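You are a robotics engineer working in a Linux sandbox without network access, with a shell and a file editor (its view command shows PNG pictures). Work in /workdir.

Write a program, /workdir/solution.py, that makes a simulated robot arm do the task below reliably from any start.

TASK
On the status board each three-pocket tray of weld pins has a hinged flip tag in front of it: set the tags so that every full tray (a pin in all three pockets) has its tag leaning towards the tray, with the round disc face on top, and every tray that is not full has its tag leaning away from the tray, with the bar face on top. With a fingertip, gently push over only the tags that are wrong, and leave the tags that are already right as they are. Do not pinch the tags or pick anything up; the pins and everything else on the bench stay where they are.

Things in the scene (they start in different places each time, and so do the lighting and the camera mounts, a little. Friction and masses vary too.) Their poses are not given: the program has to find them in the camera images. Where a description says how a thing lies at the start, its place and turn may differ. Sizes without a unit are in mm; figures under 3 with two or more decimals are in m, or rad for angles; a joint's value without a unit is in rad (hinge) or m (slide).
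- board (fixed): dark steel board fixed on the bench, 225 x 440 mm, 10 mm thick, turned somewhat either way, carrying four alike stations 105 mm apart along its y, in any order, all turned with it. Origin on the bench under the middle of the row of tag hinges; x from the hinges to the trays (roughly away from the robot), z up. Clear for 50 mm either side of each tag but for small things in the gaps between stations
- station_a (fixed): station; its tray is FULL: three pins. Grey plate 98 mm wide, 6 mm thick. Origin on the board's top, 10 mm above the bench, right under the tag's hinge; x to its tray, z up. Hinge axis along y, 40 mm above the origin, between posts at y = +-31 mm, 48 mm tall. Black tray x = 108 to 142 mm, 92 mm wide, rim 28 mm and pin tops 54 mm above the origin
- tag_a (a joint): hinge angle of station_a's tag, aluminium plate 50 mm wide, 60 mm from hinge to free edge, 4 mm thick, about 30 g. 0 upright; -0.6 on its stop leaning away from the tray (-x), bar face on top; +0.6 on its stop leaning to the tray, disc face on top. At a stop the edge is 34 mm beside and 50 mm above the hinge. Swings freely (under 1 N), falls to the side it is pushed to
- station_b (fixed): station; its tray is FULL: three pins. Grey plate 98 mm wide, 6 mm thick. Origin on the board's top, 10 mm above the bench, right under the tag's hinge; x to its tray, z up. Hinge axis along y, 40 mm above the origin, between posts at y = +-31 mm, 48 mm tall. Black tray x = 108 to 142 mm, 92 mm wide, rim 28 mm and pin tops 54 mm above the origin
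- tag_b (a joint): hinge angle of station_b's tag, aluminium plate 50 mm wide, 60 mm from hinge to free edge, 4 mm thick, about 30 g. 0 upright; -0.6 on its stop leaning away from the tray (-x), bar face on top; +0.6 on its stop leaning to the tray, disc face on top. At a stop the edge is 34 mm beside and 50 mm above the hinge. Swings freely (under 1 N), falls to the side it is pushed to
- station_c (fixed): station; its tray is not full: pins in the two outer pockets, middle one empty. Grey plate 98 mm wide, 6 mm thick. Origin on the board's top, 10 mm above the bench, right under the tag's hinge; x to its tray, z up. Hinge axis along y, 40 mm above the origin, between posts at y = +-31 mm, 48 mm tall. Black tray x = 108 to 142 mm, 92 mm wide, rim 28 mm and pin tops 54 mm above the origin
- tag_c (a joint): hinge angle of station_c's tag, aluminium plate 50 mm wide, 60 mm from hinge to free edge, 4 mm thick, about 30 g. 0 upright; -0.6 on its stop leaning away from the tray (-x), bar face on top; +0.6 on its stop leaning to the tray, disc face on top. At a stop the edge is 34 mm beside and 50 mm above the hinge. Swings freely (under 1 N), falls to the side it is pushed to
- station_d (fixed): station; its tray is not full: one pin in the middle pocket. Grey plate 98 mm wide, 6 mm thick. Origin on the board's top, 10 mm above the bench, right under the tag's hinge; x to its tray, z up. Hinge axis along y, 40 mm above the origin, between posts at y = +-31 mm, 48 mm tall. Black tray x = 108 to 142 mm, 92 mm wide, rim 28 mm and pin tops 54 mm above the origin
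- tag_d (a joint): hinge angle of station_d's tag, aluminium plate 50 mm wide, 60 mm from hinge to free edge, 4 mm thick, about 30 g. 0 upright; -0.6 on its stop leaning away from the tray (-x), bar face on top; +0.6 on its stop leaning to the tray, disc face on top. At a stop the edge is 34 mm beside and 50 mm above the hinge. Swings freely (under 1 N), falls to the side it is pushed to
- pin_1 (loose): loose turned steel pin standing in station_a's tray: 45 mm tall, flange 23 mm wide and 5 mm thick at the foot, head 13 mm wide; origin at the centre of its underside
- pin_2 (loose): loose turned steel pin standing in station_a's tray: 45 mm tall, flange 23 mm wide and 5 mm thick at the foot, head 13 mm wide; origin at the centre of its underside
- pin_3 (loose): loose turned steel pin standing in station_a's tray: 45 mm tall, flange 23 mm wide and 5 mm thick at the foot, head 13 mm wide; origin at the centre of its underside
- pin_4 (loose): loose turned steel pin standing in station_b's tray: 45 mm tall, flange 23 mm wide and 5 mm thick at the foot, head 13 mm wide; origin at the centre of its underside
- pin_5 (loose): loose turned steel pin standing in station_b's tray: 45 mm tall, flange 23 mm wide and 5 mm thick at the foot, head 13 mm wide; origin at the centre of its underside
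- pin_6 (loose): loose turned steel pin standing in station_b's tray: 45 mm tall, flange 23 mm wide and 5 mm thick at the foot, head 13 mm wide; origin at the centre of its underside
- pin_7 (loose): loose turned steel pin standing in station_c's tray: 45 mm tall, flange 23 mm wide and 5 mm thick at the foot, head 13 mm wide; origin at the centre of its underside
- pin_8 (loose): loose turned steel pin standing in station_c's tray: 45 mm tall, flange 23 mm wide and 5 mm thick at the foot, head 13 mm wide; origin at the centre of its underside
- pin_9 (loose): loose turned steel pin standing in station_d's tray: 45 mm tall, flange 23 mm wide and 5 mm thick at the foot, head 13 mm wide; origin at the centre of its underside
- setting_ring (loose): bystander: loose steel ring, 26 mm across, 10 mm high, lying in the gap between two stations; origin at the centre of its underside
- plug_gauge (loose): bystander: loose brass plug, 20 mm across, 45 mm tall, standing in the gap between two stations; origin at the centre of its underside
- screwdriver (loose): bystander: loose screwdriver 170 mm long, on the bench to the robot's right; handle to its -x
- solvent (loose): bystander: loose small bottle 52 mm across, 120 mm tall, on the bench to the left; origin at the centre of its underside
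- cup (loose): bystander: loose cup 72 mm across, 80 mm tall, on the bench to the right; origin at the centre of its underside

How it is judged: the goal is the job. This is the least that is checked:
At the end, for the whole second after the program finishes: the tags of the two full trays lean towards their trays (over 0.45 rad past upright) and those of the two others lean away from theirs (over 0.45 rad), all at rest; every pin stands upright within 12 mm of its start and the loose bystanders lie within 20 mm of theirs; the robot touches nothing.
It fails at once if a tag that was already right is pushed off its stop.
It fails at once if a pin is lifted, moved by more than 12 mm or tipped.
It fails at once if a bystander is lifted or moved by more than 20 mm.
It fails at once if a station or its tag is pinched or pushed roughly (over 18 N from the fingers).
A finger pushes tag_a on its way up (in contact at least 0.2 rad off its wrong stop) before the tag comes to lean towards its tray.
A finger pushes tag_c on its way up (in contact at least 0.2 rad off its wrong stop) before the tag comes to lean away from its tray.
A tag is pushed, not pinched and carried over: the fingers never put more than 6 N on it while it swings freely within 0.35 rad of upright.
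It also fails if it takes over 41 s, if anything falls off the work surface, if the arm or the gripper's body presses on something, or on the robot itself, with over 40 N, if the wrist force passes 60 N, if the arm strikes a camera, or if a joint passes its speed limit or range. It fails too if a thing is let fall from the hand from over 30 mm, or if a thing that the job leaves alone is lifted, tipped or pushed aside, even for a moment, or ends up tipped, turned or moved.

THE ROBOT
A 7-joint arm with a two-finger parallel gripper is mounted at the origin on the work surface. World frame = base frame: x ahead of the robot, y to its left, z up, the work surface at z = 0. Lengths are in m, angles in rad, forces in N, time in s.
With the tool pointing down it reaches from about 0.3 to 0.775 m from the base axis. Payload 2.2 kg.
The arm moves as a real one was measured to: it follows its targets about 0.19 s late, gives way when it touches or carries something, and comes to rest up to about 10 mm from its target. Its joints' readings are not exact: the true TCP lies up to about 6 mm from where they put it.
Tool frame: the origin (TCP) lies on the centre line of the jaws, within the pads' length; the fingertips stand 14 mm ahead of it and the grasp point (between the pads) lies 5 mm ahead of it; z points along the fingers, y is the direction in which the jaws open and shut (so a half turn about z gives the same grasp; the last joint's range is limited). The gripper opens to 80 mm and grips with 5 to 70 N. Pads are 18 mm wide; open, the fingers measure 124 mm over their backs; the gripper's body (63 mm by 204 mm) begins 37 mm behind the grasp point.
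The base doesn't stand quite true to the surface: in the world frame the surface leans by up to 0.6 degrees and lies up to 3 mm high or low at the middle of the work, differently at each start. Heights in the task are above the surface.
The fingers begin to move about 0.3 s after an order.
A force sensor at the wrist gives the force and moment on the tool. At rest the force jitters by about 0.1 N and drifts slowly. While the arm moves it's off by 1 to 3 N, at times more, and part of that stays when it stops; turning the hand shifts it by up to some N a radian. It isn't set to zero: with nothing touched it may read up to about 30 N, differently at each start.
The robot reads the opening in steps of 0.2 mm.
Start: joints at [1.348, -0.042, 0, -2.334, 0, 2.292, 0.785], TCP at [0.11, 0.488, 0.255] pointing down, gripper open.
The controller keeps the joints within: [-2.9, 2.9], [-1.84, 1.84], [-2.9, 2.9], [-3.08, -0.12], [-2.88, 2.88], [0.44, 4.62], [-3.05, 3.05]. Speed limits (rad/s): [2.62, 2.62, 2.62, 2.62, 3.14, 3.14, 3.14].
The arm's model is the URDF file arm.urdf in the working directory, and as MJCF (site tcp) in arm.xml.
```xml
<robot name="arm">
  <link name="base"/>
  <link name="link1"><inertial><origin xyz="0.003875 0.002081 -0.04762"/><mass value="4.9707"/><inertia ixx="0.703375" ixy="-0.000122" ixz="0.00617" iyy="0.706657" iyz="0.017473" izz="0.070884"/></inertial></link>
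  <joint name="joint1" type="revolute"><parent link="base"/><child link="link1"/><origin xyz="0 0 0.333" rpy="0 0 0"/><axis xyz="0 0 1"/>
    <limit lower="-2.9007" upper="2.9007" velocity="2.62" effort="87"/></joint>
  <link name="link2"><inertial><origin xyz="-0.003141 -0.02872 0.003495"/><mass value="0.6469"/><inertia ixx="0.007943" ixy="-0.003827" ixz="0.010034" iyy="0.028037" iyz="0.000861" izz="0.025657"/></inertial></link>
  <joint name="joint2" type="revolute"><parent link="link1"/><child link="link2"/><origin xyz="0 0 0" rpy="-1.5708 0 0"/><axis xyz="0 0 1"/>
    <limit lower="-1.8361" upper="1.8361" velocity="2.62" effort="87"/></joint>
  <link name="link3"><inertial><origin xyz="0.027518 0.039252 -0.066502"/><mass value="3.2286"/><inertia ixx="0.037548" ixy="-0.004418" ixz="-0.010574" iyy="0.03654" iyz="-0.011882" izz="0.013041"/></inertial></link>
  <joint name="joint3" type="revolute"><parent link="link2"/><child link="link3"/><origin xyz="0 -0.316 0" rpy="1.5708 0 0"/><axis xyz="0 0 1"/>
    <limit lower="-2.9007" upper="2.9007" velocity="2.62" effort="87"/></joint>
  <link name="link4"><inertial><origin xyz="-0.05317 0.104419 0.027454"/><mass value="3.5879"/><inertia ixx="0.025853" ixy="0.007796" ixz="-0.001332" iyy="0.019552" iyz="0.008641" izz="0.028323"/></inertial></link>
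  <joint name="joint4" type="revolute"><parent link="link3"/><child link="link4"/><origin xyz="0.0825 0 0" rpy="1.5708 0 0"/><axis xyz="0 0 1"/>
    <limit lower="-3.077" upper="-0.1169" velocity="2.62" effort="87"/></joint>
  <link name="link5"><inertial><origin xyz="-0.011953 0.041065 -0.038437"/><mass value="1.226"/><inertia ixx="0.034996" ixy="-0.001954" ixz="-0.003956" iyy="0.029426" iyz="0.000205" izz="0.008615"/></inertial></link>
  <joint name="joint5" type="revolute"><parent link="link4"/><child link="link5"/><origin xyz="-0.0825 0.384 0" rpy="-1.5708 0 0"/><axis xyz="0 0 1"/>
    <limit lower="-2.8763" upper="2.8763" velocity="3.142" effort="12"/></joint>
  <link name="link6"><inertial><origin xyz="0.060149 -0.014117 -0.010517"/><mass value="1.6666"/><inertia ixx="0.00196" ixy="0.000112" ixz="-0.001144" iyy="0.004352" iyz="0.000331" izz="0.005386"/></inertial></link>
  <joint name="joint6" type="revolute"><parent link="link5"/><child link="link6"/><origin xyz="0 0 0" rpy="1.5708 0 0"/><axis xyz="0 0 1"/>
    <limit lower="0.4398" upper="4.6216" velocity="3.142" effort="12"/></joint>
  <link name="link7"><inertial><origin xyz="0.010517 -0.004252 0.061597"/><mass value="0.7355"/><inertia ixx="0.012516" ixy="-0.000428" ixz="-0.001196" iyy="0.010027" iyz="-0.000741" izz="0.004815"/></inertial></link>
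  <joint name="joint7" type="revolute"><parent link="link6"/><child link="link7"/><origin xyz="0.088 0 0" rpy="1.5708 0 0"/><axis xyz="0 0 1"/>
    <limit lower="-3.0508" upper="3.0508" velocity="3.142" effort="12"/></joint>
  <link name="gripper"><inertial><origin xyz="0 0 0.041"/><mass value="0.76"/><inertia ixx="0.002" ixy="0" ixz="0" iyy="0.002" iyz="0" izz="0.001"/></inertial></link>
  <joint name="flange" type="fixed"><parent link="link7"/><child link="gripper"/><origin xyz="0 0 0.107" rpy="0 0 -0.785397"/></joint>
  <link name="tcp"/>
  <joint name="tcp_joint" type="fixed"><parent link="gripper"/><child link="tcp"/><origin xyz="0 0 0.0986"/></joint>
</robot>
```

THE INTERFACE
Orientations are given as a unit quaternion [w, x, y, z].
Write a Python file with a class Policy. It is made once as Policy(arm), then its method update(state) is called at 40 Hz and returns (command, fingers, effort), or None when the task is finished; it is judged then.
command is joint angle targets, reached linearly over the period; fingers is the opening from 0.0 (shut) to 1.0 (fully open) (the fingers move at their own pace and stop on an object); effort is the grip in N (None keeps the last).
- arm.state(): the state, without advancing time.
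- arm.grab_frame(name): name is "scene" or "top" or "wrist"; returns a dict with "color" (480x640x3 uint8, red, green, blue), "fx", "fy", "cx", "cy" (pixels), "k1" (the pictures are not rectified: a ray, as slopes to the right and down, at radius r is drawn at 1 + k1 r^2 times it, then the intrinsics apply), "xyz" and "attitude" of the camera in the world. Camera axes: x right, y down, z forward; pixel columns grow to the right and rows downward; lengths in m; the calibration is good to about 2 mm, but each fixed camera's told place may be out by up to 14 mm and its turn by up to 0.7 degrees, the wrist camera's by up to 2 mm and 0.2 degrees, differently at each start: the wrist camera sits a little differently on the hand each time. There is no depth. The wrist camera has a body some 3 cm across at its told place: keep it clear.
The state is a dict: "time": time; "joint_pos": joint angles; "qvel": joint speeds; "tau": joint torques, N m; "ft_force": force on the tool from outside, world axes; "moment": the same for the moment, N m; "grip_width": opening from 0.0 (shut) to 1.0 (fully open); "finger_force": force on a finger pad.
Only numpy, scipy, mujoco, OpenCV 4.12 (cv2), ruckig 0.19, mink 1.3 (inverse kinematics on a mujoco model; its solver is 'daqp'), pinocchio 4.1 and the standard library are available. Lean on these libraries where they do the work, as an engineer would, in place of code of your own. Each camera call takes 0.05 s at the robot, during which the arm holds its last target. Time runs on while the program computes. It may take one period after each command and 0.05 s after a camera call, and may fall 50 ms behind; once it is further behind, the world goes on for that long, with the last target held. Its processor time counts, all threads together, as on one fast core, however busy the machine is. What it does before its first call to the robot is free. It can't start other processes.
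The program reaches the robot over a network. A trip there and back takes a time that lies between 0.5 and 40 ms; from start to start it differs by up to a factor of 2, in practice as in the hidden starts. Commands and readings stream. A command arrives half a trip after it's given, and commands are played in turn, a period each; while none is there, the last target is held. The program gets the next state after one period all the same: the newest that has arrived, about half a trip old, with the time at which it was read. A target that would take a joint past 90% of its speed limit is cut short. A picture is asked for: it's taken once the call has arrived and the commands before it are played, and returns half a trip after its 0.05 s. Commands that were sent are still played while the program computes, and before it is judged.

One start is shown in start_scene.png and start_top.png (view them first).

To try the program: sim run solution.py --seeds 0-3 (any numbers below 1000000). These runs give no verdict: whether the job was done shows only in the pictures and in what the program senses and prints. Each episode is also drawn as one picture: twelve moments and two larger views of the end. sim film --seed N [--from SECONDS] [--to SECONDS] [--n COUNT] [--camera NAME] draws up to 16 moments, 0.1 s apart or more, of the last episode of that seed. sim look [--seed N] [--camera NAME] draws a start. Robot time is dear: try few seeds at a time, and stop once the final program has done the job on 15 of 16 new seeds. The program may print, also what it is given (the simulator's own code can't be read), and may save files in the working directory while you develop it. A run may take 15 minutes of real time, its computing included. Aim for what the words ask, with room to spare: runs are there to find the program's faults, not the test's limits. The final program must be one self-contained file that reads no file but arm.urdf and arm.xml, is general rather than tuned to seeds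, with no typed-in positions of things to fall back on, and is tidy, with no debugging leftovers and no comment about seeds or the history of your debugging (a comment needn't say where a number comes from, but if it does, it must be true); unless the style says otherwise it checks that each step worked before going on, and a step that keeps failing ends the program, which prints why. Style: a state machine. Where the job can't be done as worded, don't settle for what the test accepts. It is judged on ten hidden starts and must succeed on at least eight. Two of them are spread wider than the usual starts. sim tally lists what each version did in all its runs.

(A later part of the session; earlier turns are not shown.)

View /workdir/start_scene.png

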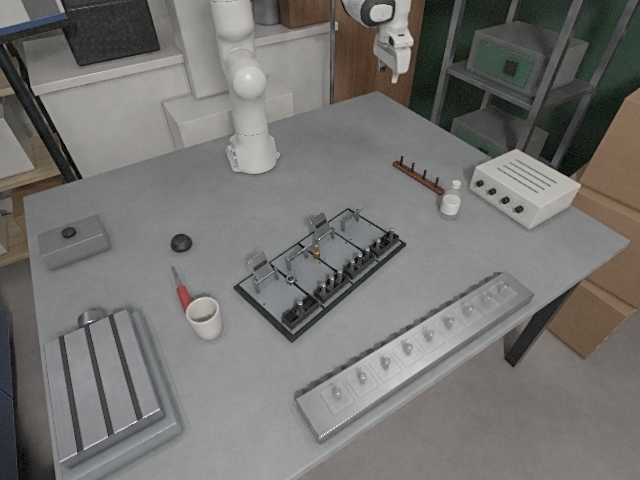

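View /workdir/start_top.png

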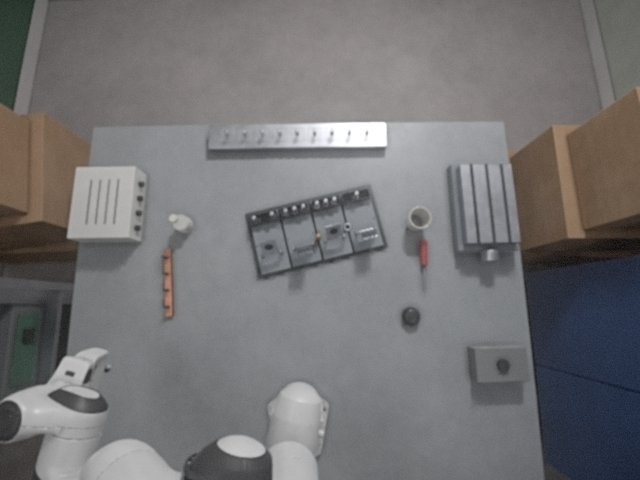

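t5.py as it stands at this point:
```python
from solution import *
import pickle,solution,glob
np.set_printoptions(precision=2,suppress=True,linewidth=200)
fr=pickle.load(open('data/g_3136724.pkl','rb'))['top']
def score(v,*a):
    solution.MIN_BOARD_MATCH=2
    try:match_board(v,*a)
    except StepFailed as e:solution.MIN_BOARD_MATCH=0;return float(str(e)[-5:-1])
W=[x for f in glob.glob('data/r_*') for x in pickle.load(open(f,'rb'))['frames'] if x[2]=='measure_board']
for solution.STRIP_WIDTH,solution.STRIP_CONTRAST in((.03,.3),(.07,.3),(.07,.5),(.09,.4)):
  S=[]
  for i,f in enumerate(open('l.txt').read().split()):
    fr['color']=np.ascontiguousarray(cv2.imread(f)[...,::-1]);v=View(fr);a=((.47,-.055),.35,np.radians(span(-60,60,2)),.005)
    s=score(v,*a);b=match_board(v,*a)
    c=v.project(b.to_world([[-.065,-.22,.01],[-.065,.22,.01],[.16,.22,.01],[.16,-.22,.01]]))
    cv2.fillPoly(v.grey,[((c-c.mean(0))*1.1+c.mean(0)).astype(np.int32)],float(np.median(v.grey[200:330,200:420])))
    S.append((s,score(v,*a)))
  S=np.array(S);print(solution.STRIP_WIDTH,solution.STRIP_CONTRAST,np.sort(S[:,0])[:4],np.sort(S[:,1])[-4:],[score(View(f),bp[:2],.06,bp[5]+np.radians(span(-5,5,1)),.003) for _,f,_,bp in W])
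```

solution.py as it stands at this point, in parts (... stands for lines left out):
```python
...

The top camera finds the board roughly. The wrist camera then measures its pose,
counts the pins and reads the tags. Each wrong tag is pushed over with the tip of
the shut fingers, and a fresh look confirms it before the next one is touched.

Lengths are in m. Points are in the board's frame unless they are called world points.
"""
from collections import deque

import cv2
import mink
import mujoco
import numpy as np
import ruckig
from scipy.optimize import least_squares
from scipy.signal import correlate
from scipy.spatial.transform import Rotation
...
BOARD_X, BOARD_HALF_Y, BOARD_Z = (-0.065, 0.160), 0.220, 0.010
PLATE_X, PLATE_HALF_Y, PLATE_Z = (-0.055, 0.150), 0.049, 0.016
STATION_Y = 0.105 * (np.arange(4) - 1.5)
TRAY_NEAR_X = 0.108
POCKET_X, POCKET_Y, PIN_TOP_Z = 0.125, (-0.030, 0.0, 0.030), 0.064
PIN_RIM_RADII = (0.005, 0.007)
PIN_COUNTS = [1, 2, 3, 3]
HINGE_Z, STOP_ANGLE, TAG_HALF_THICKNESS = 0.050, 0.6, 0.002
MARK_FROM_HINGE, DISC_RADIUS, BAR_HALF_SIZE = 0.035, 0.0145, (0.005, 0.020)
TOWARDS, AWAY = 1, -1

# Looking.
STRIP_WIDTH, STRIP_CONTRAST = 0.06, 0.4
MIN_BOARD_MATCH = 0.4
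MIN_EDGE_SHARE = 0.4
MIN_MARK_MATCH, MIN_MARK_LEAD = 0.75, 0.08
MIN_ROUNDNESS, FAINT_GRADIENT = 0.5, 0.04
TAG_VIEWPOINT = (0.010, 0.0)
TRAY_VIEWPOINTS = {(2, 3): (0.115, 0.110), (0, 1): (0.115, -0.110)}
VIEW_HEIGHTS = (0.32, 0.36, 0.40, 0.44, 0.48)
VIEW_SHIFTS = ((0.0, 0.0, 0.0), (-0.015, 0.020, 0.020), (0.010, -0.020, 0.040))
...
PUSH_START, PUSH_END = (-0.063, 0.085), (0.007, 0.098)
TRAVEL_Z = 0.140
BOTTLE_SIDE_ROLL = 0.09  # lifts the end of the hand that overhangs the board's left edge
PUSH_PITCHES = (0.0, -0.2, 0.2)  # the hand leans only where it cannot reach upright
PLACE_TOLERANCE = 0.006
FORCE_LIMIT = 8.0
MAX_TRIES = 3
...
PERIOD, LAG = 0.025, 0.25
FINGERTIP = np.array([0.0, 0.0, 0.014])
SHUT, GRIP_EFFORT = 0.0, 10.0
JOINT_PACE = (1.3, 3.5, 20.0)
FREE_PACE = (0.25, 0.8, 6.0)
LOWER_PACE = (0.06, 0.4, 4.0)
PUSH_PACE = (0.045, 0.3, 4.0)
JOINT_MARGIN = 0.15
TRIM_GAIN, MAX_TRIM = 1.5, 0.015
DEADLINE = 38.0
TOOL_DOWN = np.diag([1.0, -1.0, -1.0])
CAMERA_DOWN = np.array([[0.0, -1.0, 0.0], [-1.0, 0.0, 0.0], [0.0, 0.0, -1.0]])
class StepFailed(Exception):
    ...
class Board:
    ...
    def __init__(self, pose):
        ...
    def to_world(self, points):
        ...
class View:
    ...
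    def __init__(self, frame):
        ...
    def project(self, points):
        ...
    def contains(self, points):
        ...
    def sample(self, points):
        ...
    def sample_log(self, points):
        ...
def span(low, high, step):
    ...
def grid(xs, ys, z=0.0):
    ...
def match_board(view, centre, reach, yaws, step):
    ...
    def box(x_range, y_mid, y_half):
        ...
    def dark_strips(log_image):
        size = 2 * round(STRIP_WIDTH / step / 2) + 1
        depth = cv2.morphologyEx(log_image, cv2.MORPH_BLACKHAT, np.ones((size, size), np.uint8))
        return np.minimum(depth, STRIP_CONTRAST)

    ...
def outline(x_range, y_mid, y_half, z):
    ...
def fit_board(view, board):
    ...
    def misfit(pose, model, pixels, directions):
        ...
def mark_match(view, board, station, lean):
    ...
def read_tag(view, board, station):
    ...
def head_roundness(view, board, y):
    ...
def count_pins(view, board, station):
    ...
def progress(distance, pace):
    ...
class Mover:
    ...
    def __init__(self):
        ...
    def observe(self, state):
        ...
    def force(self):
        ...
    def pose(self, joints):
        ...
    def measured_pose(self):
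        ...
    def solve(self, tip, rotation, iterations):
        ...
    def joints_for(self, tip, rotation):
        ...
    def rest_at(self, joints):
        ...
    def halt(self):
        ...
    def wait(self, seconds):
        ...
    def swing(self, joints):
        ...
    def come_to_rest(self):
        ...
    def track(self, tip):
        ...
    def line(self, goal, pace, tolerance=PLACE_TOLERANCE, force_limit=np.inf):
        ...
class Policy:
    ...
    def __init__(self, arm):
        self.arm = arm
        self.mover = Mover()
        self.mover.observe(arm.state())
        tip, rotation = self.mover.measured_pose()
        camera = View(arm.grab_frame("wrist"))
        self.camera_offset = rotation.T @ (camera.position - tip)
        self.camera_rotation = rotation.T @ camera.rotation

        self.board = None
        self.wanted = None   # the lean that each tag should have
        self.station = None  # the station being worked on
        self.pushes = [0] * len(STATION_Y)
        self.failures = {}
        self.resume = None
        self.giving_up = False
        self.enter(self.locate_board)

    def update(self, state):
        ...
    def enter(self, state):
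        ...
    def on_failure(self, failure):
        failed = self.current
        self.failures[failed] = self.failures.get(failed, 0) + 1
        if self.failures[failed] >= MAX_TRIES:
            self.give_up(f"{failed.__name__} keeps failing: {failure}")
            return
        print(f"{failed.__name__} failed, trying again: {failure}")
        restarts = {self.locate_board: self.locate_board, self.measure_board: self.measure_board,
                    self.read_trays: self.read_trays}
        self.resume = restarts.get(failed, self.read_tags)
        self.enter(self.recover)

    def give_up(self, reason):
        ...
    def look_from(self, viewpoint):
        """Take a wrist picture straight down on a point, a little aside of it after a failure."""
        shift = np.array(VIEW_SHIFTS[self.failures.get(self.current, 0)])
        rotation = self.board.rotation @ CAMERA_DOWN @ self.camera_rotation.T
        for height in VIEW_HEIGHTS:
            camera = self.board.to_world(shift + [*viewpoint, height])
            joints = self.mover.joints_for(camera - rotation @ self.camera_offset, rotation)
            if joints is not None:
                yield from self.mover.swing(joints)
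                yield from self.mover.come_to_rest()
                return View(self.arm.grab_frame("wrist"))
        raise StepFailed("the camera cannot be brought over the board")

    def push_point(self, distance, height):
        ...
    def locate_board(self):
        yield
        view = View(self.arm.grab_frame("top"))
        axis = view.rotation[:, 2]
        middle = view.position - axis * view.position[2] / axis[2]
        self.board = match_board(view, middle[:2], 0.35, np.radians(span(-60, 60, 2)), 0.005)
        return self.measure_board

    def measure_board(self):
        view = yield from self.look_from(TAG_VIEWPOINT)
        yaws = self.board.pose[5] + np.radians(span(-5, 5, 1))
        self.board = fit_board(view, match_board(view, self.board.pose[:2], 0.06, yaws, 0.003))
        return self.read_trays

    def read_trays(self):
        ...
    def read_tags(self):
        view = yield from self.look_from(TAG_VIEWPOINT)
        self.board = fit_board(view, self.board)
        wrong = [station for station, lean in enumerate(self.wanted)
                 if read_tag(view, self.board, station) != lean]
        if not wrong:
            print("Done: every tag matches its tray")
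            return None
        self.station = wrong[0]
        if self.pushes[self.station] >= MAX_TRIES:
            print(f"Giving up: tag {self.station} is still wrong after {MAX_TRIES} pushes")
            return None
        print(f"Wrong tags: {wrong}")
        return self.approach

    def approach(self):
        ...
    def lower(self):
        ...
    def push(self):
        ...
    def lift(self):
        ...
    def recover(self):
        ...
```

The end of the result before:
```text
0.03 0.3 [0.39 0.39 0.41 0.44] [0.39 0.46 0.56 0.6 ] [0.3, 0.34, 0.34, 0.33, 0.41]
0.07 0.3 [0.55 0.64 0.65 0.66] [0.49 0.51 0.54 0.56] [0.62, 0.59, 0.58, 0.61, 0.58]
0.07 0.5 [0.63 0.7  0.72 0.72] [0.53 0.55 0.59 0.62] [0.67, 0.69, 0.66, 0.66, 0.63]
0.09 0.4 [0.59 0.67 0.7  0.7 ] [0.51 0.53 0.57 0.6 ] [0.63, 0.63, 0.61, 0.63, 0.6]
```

```bash
cd /workdir; cat > t5.py <<'E'
from solution import *
import pickle
np.set_printoptions(precision=2,suppress=True,linewidth=200)
fr=pickle.load(open('data/g_3136724.pkl','rb'))['top'];step=.005;reach=.35
xs = span(BOARD_X[0] - 0.02, BOARD_X[1] + 0.02, step);ys = span(-.24,.24, step)
def box(x_range, y_mid, y_half):
    return np.outer(np.clip(np.minimum(xs - x_range[0], x_range[1] - xs) / step + 0.5, 0, 1), np.clip((y_half - abs(ys - y_mid)) / step + 0.5, 0, 1))
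pat=cv2.GaussianBlur((1-.7*box(BOARD_X,0,.22)+.6*sum(box((PLATE_X[0],.108),y,.049) for y in STATION_Y)).astype('f'),(0,0),.7)*140-10
area = grid(span(xs[0] - reach, xs[-1] + reach, step),span(ys[0] - reach, ys[-1] + reach, step), PLATE_Z)
bh=lambda k,c:lambda i:np.minimum(cv2.morphologyEx(np.log(i+10),cv2.MORPH_BLACKHAT,np.ones((k,k),'u1')),c)
F={'orig':lambda i:i,'log':lambda i:np.log(i+10),'bh15.5':bh(15,.5),'bh15.8':bh(15,.8),'bh19.6':bh(19,.6)};S={k:[] for k in F}
for f in open('l.txt').read().split():
    fr['color']=np.ascontiguousarray(cv2.imread(f)[...,::-1]);v=View(fr);B=[Board([.47,-.055,0,0,0,y]) for y in np.radians(span(-60,60,2))]
    I=[v.sample(b.to_world(area)) for b in B];O=np.array([b.to_world(grid(span(-reach,reach,step),span(-reach,reach,step))) for b in B]).reshape(-1,3)
    for k,g in F.items():
        r=np.array([cv2.matchTemplate(g(i),g(pat),cv2.TM_CCOEFF_NORMED) for i in I]).ravel()
        S[k].append((r.max(),r[np.linalg.norm(O-O[r.argmax()],axis=1)>.05].max()))
for k,s in S.items():s=np.array(s);print(k,s[:,0].min(),s[:,1].max(),np.sort(s[:,0]-s[:,1])[:6])
E
python t5.py
```

```text
orig 0.5906288 0.6634139 [0.03 0.03 0.08 0.09 0.1  0.11]
log 0.6069992 0.67004675 [0.04 0.05 0.05 0.06 0.07 0.08]
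bh15.5 0.6315625 0.63683975 [0.1  0.13 0.13 0.14 0.14 0.16]
bh15.8 0.6819183 0.644578 [0.11 0.12 0.12 0.13 0.14 0.15]
bh19.6 0.6518094 0.63903385 [0.1  0.13 0.13 0.13 0.15 0.15]
```

```bash
cd /workdir; python - <<'E'
s=open('solution.py').read()
def R(a,b):
    global s
    assert a in s,a
    s=s.replace(a,b)
R("STRIP_WIDTH, STRIP_CONTRAST = 0.06, 0.4","STRIP_WIDTH, STRIP_CONTRAST = 0.07, 0.7")
R("""        size = 2 * round""","""        \"\"\"Keep the rim, the gaps and the trays; drop bright things and broad shadows.\"\"\"
        size = 2 * round""")
R("""        view = yield from self.look_from(TAG_VIEWPOINT)
        yaws = self.board.pose[5] + np.radians(span(-5, 5, 1))
        self.board = fit_board(view, match_board(view, self.board.pose[:2], 0.06, yaws, 0.003))
""","""        \"\"\"Search more widely after a failure. The pose stands if all four tags can be read.\"\"\"
        view = yield from self.look_from(TAG_VIEWPOINT)
        widen = 1 + 2 * self.failures[self.current]
        yaws = self.board.pose[5] + np.radians(span(-5 * widen, 5 * widen, 1))
        self.board = fit_board(view, match_board(view, self.board.pose[:2], 0.06 * widen, yaws, 0.003))
        for station in range(len(STATION_Y)):
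            read_tag(view, self.board, station)
""")
R("import deque","import Counter, deque")
R("self.failures = {}","self.failures = Counter()")
R("self.failures[failed] = self.failures.get(failed, 0) + 1","self.failures[failed] += 1")
R("self.failures.get(self.current, 0)","self.failures[self.current]")
open('solution.py','w').write(s)
E
cat > t6.py <<'E'
from solution import *
import pickle,glob
np.set_printoptions(precision=1,suppress=True,linewidth=200)
r=np.random.default_rng(0)
for f in glob.glob('data/r_*'):
    d=pickle.load(open(f,'rb'));_,fr,_,bp=d['frames'][2];ref=d['frames'][3][3];v=View(fr);E=[];C=[]
    for i in range(12):
        c=match_board(v,bp[:2]+r.uniform(-.02,.02,2),.06 if i%2 else .18,bp[5]+r.uniform(-.03,.03)+np.radians(span(-5,5,1)),.003);C.append(c.pose-ref);E.append(fit_board(v,c).pose-ref)
    print(abs(np.array(C)).max(0)*1e3,abs(np.array(E)).max(0)*1e3)
E
python t6.py; cat solution.py tail.py > dev.py; sim run dev.py --seeds 29,33,43 | tee o.txt; python an.py o.txt
```

View /workdir/m.png

```text
[ 1.5  1.3  3.2  4.8  7.4 11.7] [0.  0.  0.  0.5 0.9 0.3]
[ 1.4  1.7  4.3 15.   7.7 13.5] [0.  0.  0.1 0.6 0.6 0.1]
[ 4.3  2.2  2.2 10.1 25.  20.5] [0.  0.  0.1 0.3 1.5 0.2]
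[ 1.8  1.7  1.4  4.6 10.8 12. ] [0.1 0.  0.  0.2 1.9 0.2]
[2.6 2.1 1.3 2.  6.9 7.4] [0.  0.  0.2 0.4 1.3 0.1]
seed 29: ran (20.81 s, 0.11 s of it while the program computed)
  peaks (forces smoothed over 0.04 s; joint_speed as a share of its limit): {'wrist_N': 2.84, 'joint_speed': 0.51}
  printed:
    Pins in the trays, from right to left: [3, 1, 2, 3]
    Wrong tags: [0, 2]
    Wrong tags: [2]
    Done: every tag matches its tray
    data/r_3470020.pkl
seed 33: ran (20.97 s, 0.1 s of it while the program computed)
  peaks (forces smoothed over 0.04 s; joint_speed as a share of its limit): {'wrist_N': 2.9, 'joint_speed': 0.51}
  printed:
    Pins in the trays, from right to left: [3, 1, 3, 2]
    Wrong tags: [0, 3]
    Wrong tags: [3]
    Done: every tag matches its tray
    data/r_3476732.pkl
seed 43: ran (20.77 s, 0.11 s of it while the program computed)
  peaks (forces smoothed over 0.04 s; joint_speed as a share of its limit): {'wrist_N': 2.89, 'joint_speed': 0.52}
  printed:
    Pins in the trays, from right to left: [2, 1, 3, 3]
    Wrong tags: [0, 2]
    Wrong tags: [2]
    Done: every tag matches its tray
    data/r_3375021.pkl
seed 29 drawn, picture: /workdir/pics/film_15_29.png
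seed 33 drawn, picture: /workdir/pics/film_15_33.png
seed 43 drawn, picture: /workdir/pics/film_15_43.png
3 run
29 [ 0.43 -0.13  0.   -0.02 -0.01  0.09] pins 0.77/0.26 marks 0.97/0.53 0.80 0.69 72 79 84 84 84
   tag 0 lower max x -65 | z min 85 contact y,z -3 89 | end x 9 | dF lower 1.2 push 1.2
   tag 2 lower max x -59 | z min 81 contact y,z -1 83 | end x 7 | dF lower 0.8 push 1.2
33 [ 0.58  0.11  0.   -0.   -0.01 -0.17] pins 0.74/0.28 marks 0.96/0.32 0.78 0.73 72 75 89 85 85
   tag 0 lower max x -66 | z min 84 contact y,z 2 89 | end x 10 | dF lower 1.2 push 1.5
   tag 3 lower max x -59 | z min 82 contact y,z 6 84 | end x 8 | dF lower 1.2 push 1.6
43 [ 0.52 -0.02  0.01 -0.02 -0.01  0.45] pins 0.64/0.32 marks 0.96/0.39 0.83 0.68 73 74 82 81 80
   tag 0 lower max x -59 | z min 83 contact y,z -6 83 | end x 7 | dF lower 1.2 push 1.2
   tag 2 lower max x -65 | z min 85 contact y,z -4 89 | end x 9 | dF lower 1.1 push 1.2
```

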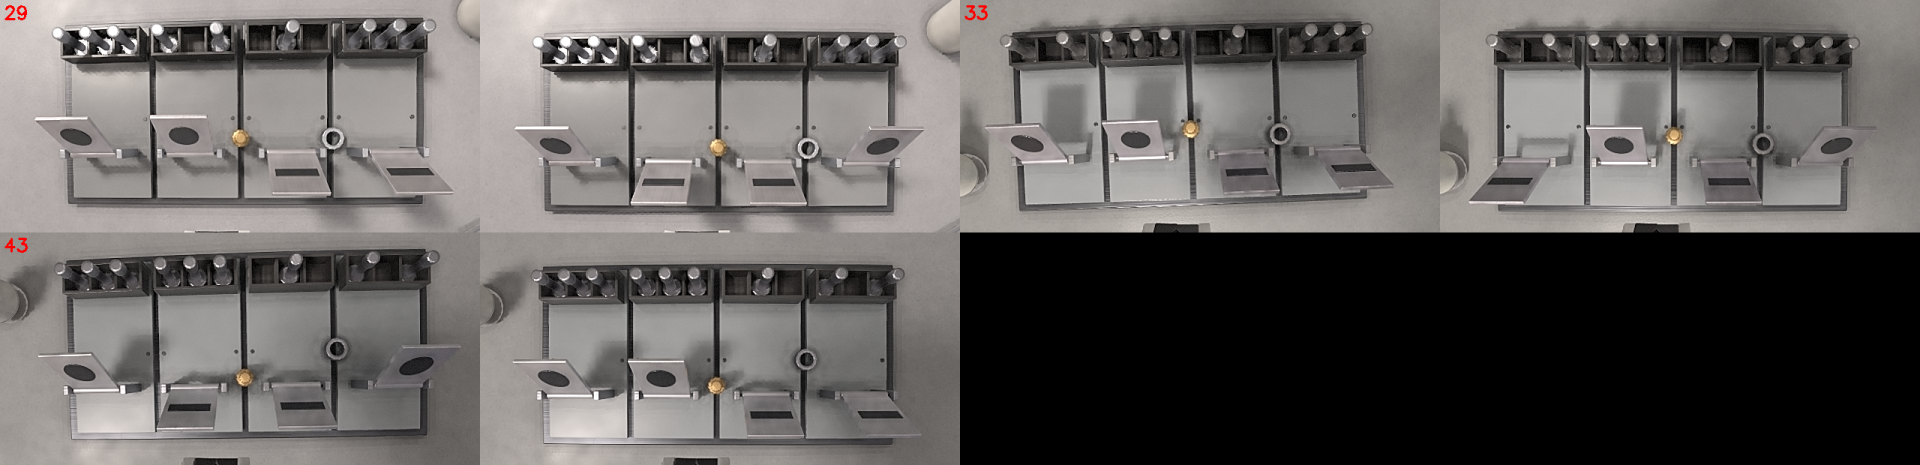

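```bash
cd /workdir; python - <<'E'
s=open('solution.py').read()
s=s.replace("""        yield
        view = View(self.arm.grab_frame("top"))""","""        yield  # the first command starts the fingers shutting
        view = View(self.arm.grab_frame("top"))""")
open('solution.py','w').write(s)
open('inj.py','w').write(s+'''
_B=Policy
class Policy(_B):
    n=0
    def update(s,st):
        if s.current==s.push:
            s.n+=1
            if s.n>38 and not s.failures[s.push]: st=dict(st,ft_force=st['ft_force']+[12,0,0])
        return super().update(st)
''')
E
sim run inj.py --seeds 30; sed -n 1,70p solution.py; awk 'length>112' solution.py
```

```text
seed 30: ran (26.88 s, 0.11 s of it while the program computed)
  peaks (forces smoothed over 0.04 s; joint_speed as a share of its limit): {'wrist_N': 2.94, 'joint_speed': 0.52}
  printed:
    Pins in the trays, from right to left: [1, 3, 3, 2]
    Wrong tags: [1, 3]
    push failed, trying again: the fingertip met an obstacle
    Wrong tags: [1, 3]
    Wrong tags: [3]
    Done: every tag matches its tray
seed 30 drawn, picture: /workdir/pics/film_16_30.png
1 run
"""Set the flip tags of the status board to match its trays.

The top camera finds the board roughly. The wrist camera then measures its pose,
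counts the pins and reads the tags. Each wrong tag is pushed over with the tip of
the shut fingers, and a fresh look confirms it before the next one is touched.

Lengths are in m. Points are in the board's frame unless they are called world points.
"""
from collections import Counter, deque

import cv2
import mink
import mujoco
import numpy as np
import ruckig
from scipy.optimize import least_squares
from scipy.signal import correlate
from scipy.spatial.transform import Rotation

cv2.setNumThreads(1)

# The board. Heights are above the bench.
BOARD_X, BOARD_HALF_Y, BOARD_Z = (-0.065, 0.160), 0.220, 0.010
PLATE_X, PLATE_HALF_Y, PLATE_Z = (-0.055, 0.150), 0.049, 0.016
STATION_Y = 0.105 * (np.arange(4) - 1.5)
TRAY_NEAR_X = 0.108
POCKET_X, POCKET_Y, PIN_TOP_Z = 0.125, (-0.030, 0.0, 0.030), 0.064
PIN_RIM_RADII = (0.005, 0.007)
PIN_COUNTS = [1, 2, 3, 3]
HINGE_Z, STOP_ANGLE, TAG_HALF_THICKNESS = 0.050, 0.6, 0.002
MARK_FROM_HINGE, DISC_RADIUS, BAR_HALF_SIZE = 0.035, 0.0145, (0.005, 0.020)
TOWARDS, AWAY = 1, -1

# Looking.
STRIP_WIDTH, STRIP_CONTRAST = 0.07, 0.7
MIN_BOARD_MATCH = 0.4
MIN_EDGE_SHARE = 0.4
MIN_MARK_MATCH, MIN_MARK_LEAD = 0.75, 0.08
MIN_ROUNDNESS, FAINT_GRADIENT = 0.5, 0.04
TAG_VIEWPOINT = (0.010, 0.0)
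TRAY_VIEWPOINTS = {(2, 3): (0.115, 0.110), (0, 1): (0.115, -0.110)}
VIEW_HEIGHTS = (0.32, 0.36, 0.40, 0.44, 0.48)
VIEW_SHIFTS = ((0.0, 0.0, 0.0), (-0.015, 0.020, 0.020), (0.010, -0.020, 0.040))

# Pushing. Fingertip places as (distance past the hinge in the direction of the push, height).
PUSH_START, PUSH_END = (-0.063, 0.085), (0.007, 0.098)
TRAVEL_Z = 0.140
BOTTLE_SIDE_ROLL = 0.09  # lifts the end of the hand that overhangs the board's left edge
PUSH_PITCHES = (0.0, -0.2, 0.2)  # the hand leans only where it cannot reach upright
PLACE_TOLERANCE = 0.006
FORCE_LIMIT = 8.0
MAX_TRIES = 3

# The arm. Paces are (speed, acceleration, jerk) limits.
PERIOD, LAG = 0.025, 0.25
FINGERTIP = np.array([0.0, 0.0, 0.014])
SHUT, GRIP_EFFORT = 0.0, 10.0
JOINT_PACE = (1.3, 3.5, 20.0)
FREE_PACE = (0.25, 0.8, 6.0)
LOWER_PACE = (0.06, 0.4, 4.0)
PUSH_PACE = (0.045, 0.3, 4.0)
JOINT_MARGIN = 0.15
TRIM_GAIN, MAX_TRIM = 1.5, 0.015
DEADLINE = 38.0

TOOL_DOWN = np.diag([1.0, -1.0, -1.0])
CAMERA_DOWN = np.array([[0.0, -1.0, 0.0], [-1.0, 0.0, 0.0], [0.0, 0.0, -1.0]])


class StepFailed(Exception):
```

```bash
cd /workdir; cat > ends.py <<'E'
import cv2,re,sys,numpy as np
I=[]
for s,f in re.findall(r'seed (\d+) drawn, picture: (\S+)',open(sys.argv[1]).read()):
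    im=cv2.imread(f)[-450:];a=im[30:350,:600];b=cv2.resize(im[90:330,700:1100],(533,320));im=np.hstack([a,b]);cv2.putText(im,s,(5,25),0,.8,(0,0,255),2);I.append(im)
cv2.imwrite('m.png',cv2.resize(np.vstack([np.hstack(I[i:i+2]) for i in range(0,len(I),2)]),None,fx=.85,fy=.85,interpolation=cv2.INTER_AREA))
E
sim run solution.py --seeds 1000-1007 | tee f1.txt | grep -v drawn; python ends.py f1.txt
```

View /workdir/m.png

```text
seed 1000: ran (20.32 s, 0.1 s of it while the program computed)
  peaks (forces smoothed over 0.04 s; joint_speed as a share of its limit): {'wrist_N': 2.77, 'joint_speed': 0.51}
  printed:
    Pins in the trays, from right to left: [1, 2, 3, 3]
    Wrong tags: [1, 2]
    Wrong tags: [2]
    Done: every tag matches its tray
seed 1001: ran (20.55 s, 0.15 s of it while the program computed)
  peaks (forces smoothed over 0.04 s; joint_speed as a share of its limit): {'wrist_N': 2.98, 'joint_speed': 0.51}
  printed:
    Pins in the trays, from right to left: [3, 1, 2, 3]
    Wrong tags: [0, 2]
    Wrong tags: [2]
    Done: every tag matches its tray
seed 1002: ran (20.77 s, 0.13 s of it while the program computed)
  peaks (forces smoothed over 0.04 s; joint_speed as a share of its limit): {'wrist_N': 2.79, 'joint_speed': 0.51}
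  printed:
    Pins in the trays, from right to left: [2, 3, 3, 1]
    Wrong tags: [0, 2]
    Wrong tags: [2]
    Done: every tag matches its tray
seed 1003: ran (20.83 s, 0.12 s of it while the program computed)
  peaks (forces smoothed over 0.04 s; joint_speed as a share of its limit): {'wrist_N': 2.91, 'joint_speed': 0.52}
  printed:
    Pins in the trays, from right to left: [3, 1, 3, 2]
    Wrong tags: [0, 3]
    Wrong tags: [3]
    Done: every tag matches its tray
seed 1004: ran (20.37 s, 0.11 s of it while the program computed)
  peaks (forces smoothed over 0.04 s; joint_speed as a share of its limit): {'wrist_N': 2.89, 'joint_speed': 0.51}
  printed:
    Pins in the trays, from right to left: [1, 3, 2, 3]
    Wrong tags: [1, 2]
    Wrong tags: [2]
    Done: every tag matches its tray
seed 1005: ran (20.64 s, 0.12 s of it while the program computed)
  peaks (forces smoothed over 0.04 s; joint_speed as a share of its limit): {'wrist_N': 2.89, 'joint_speed': 0.52}
  printed:
    Pins in the trays, from right to left: [3, 3, 1, 2]
    Wrong tags: [0, 3]
    Wrong tags: [3]
    Done: every tag matches its tray
seed 1006: ran (20.3 s, 0.1 s of it while the program computed)
  peaks (forces smoothed over 0.04 s; joint_speed as a share of its limit): {'wrist_N': 2.8, 'joint_speed': 0.51}
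  printed:
    Pins in the trays, from right to left: [3, 3, 1, 2]
    Wrong tags: [0, 3]
    Wrong tags: [3]
    Done: every tag matches its tray
seed 1007: ran (20.57 s, 0.14 s of it while the program computed)
  peaks (forces smoothed over 0.04 s; joint_speed as a share of its limit): {'wrist_N': 2.9, 'joint_speed': 0.52}
  printed:
    Pins in the trays, from right to left: [3, 2, 3, 1]
    Wrong tags: [0, 1]
    Wrong tags: [1]
    Done: every tag matches its tray
8 run
```

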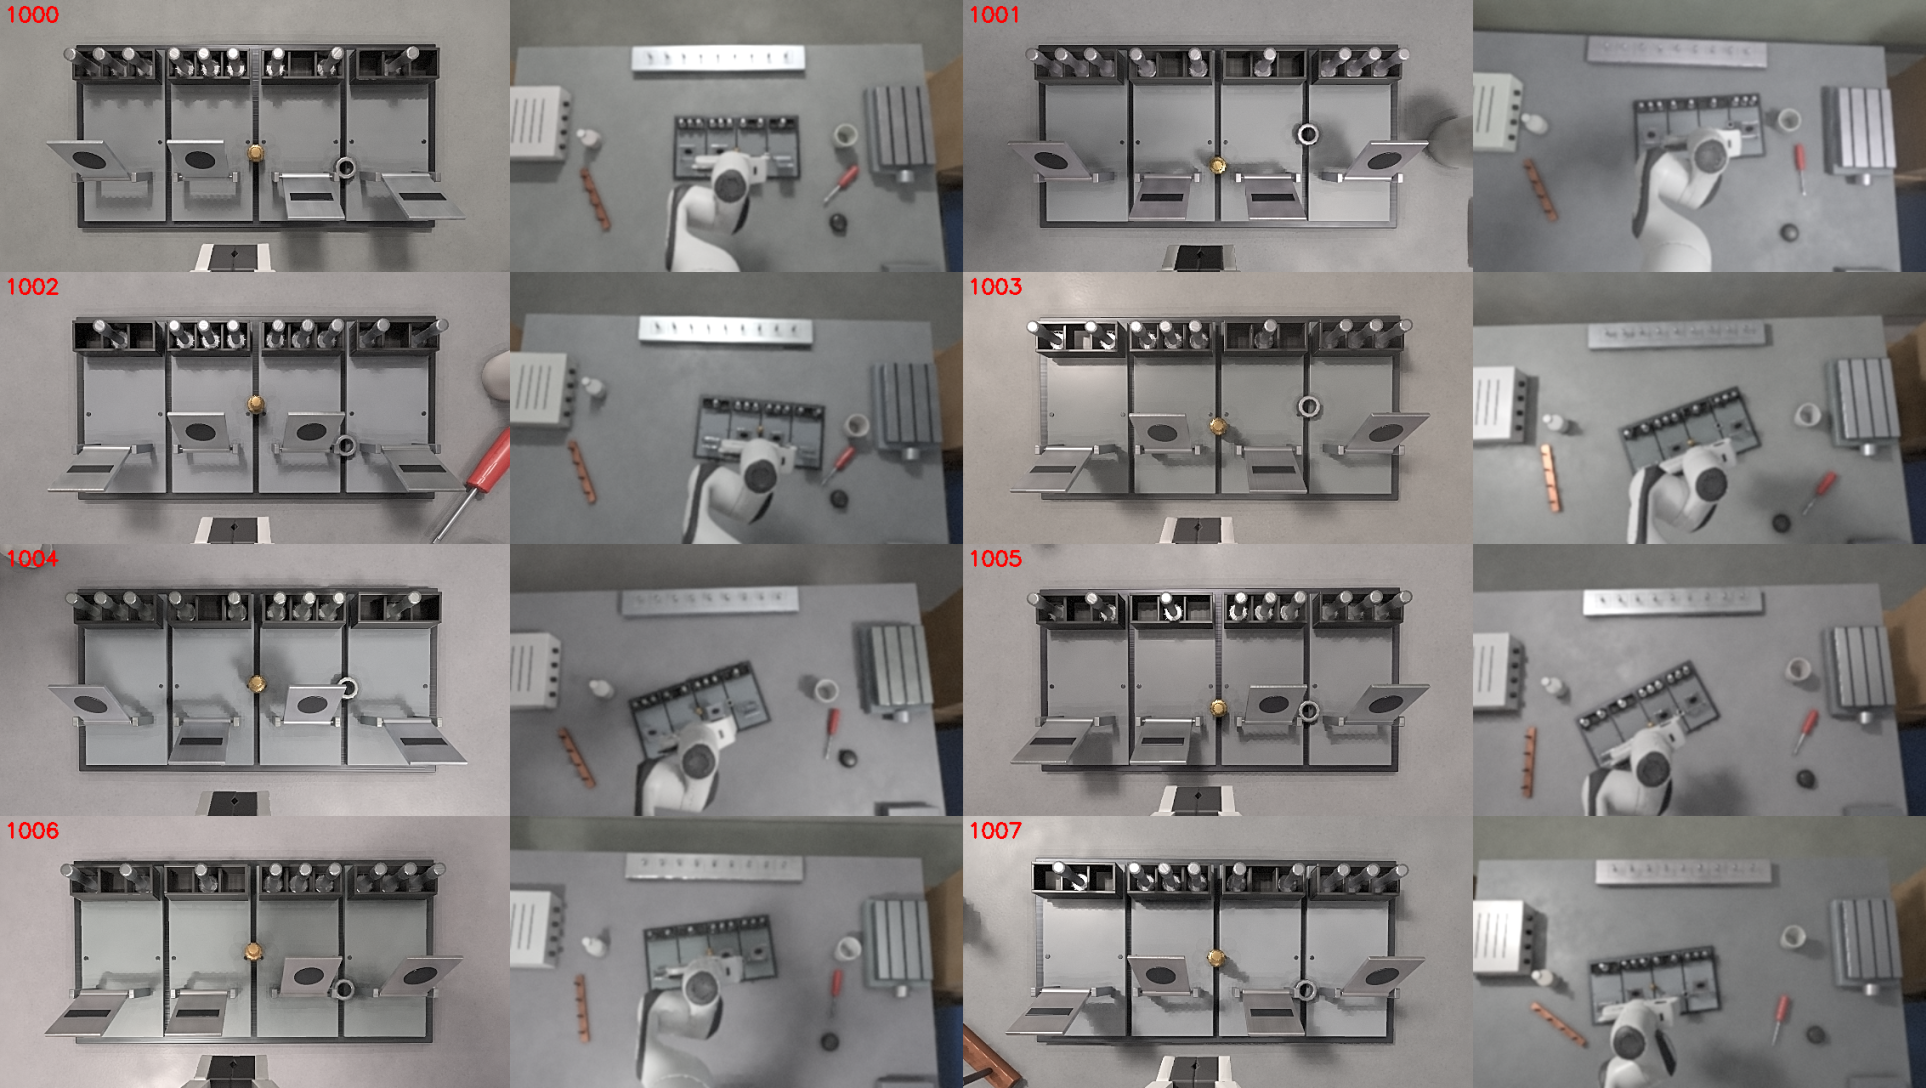

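```bash
cd /workdir; sim run solution.py --seeds 1008-1015 | tee f2.txt | grep -v drawn; python ends.py f2.txt; sim tally
```

View /workdir/m.png

```text
seed 1008: ran (20.65 s, 0.12 s of it while the program computed)
  peaks (forces smoothed over 0.04 s; joint_speed as a share of its limit): {'wrist_N': 2.81, 'joint_speed': 0.51}
  printed:
    Pins in the trays, from right to left: [3, 1, 3, 2]
    Wrong tags: [0, 3]
    Wrong tags: [3]
    Done: every tag matches its tray
seed 1009: ran (20.59 s, 0.13 s of it while the program computed)
  peaks (forces smoothed over 0.04 s; joint_speed as a share of its limit): {'wrist_N': 2.81, 'joint_speed': 0.51}
  printed:
    Pins in the trays, from right to left: [3, 1, 3, 2]
    Wrong tags: [2, 3]
    Wrong tags: [3]
    Done: every tag matches its tray
seed 1010: ran (20.36 s, 0.11 s of it while the program computed)
  peaks (forces smoothed over 0.04 s; joint_speed as a share of its limit): {'wrist_N': 2.94, 'joint_speed': 0.51}
  printed:
    Pins in the trays, from right to left: [1, 3, 3, 2]
    Wrong tags: [1, 3]
    Wrong tags: [3]
    Done: every tag matches its tray
seed 1011: ran (20.85 s, 0.11 s of it while the program computed)
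  peaks (forces smoothed over 0.04 s; joint_speed as a share of its limit): {'wrist_N': 2.79, 'joint_speed': 0.51}
  printed:
    Pins in the trays, from right to left: [2, 1, 3, 3]
    Wrong tags: [0, 3]
    Wrong tags: [3]
    Done: every tag matches its tray
seed 1012: ran (20.28 s, 0.13 s of it while the program computed)
  peaks (forces smoothed over 0.04 s; joint_speed as a share of its limit): {'wrist_N': 3.02, 'joint_speed': 0.51}
  printed:
    Pins in the trays, from right to left: [3, 2, 1, 3]
    Wrong tags: [0, 1]
    Wrong tags: [1]
    Done: every tag matches its tray
seed 1013: ran (20.16 s, 0.12 s of it while the program computed)
  peaks (forces smoothed over 0.04 s; joint_speed as a share of its limit): {'wrist_N': 2.85, 'joint_speed': 0.51}
  printed:
    Pins in the trays, from right to left: [3, 2, 3, 1]
    Wrong tags: [1, 2]
    Wrong tags: [2]
    Done: every tag matches its tray
seed 1014: ran (20.19 s, 0.13 s of it while the program computed)
  peaks (forces smoothed over 0.04 s; joint_speed as a share of its limit): {'wrist_N': 2.79, 'joint_speed': 0.51}
  printed:
    Pins in the trays, from right to left: [1, 2, 3, 3]
    Wrong tags: [1, 2]
    Wrong tags: [2]
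    Done: every tag matches its tray
seed 1015: ran (20.69 s, 0.13 s of it while the program computed)
  peaks (forces smoothed over 0.04 s; joint_speed as a share of its limit): {'wrist_N': 2.77, 'joint_speed': 0.51}
  printed:
    Pins in the trays, from right to left: [3, 1, 2, 3]
    Wrong tags: [0, 2]
    Wrong tags: [2]
    Done: every tag matches its tray
8 run
version 1, grab.py: 2 runs, on seeds 1-2; peak wrist force 0 N, highest fall 0 mm, largest shift of a thing to be left alone 0 mm
version 2, collect.py: 4 runs, on seeds 0-3; peak wrist force 1 N, highest fall 0 mm, largest shift of a thing to be left alone 0 mm
version 3, dev.py: 2 runs, on seeds 1-2; peak wrist force 3 N, highest fall 0 mm, largest shift of a thing to be left alone 0 mm
version 4, dev.py: 4 runs, on seeds 1,3-5; peak wrist force 3 N, highest fall 0 mm, largest shift of a thing to be left alone 0 mm
version 5, dev.py: 3 runs, on seeds 29,33,43; peak wrist force 3 N, highest fall 0 mm, largest shift of a thing to be left alone 0 mm
version 6, inj.py: 1 runs, on seeds 30; peak wrist force 3 N, highest fall 0 mm, largest shift of a thing to be left alone 0 mm
version 7, solution.py as it stands: 16 runs, on seeds 1000-1015; peak wrist force 3 N, highest fall 0 mm, largest shift of a thing to be left alone 0 mm
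```

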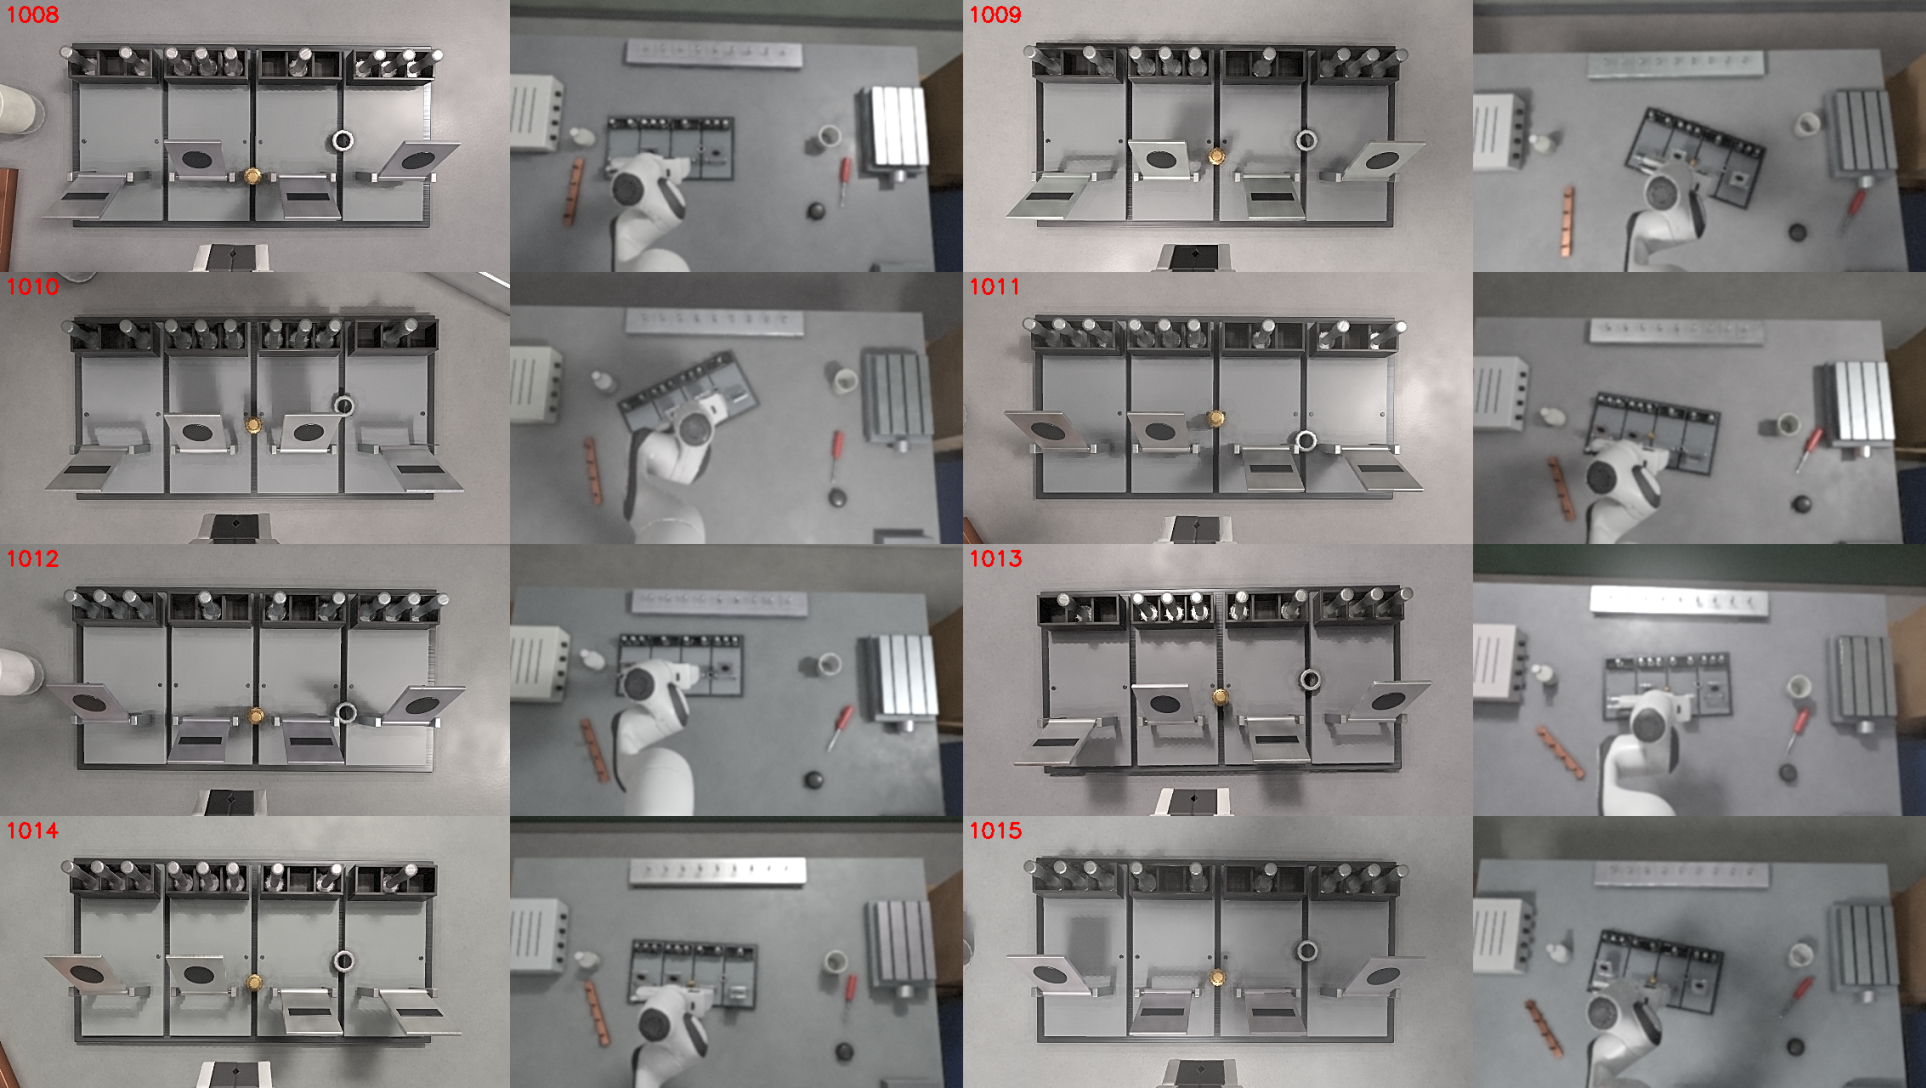

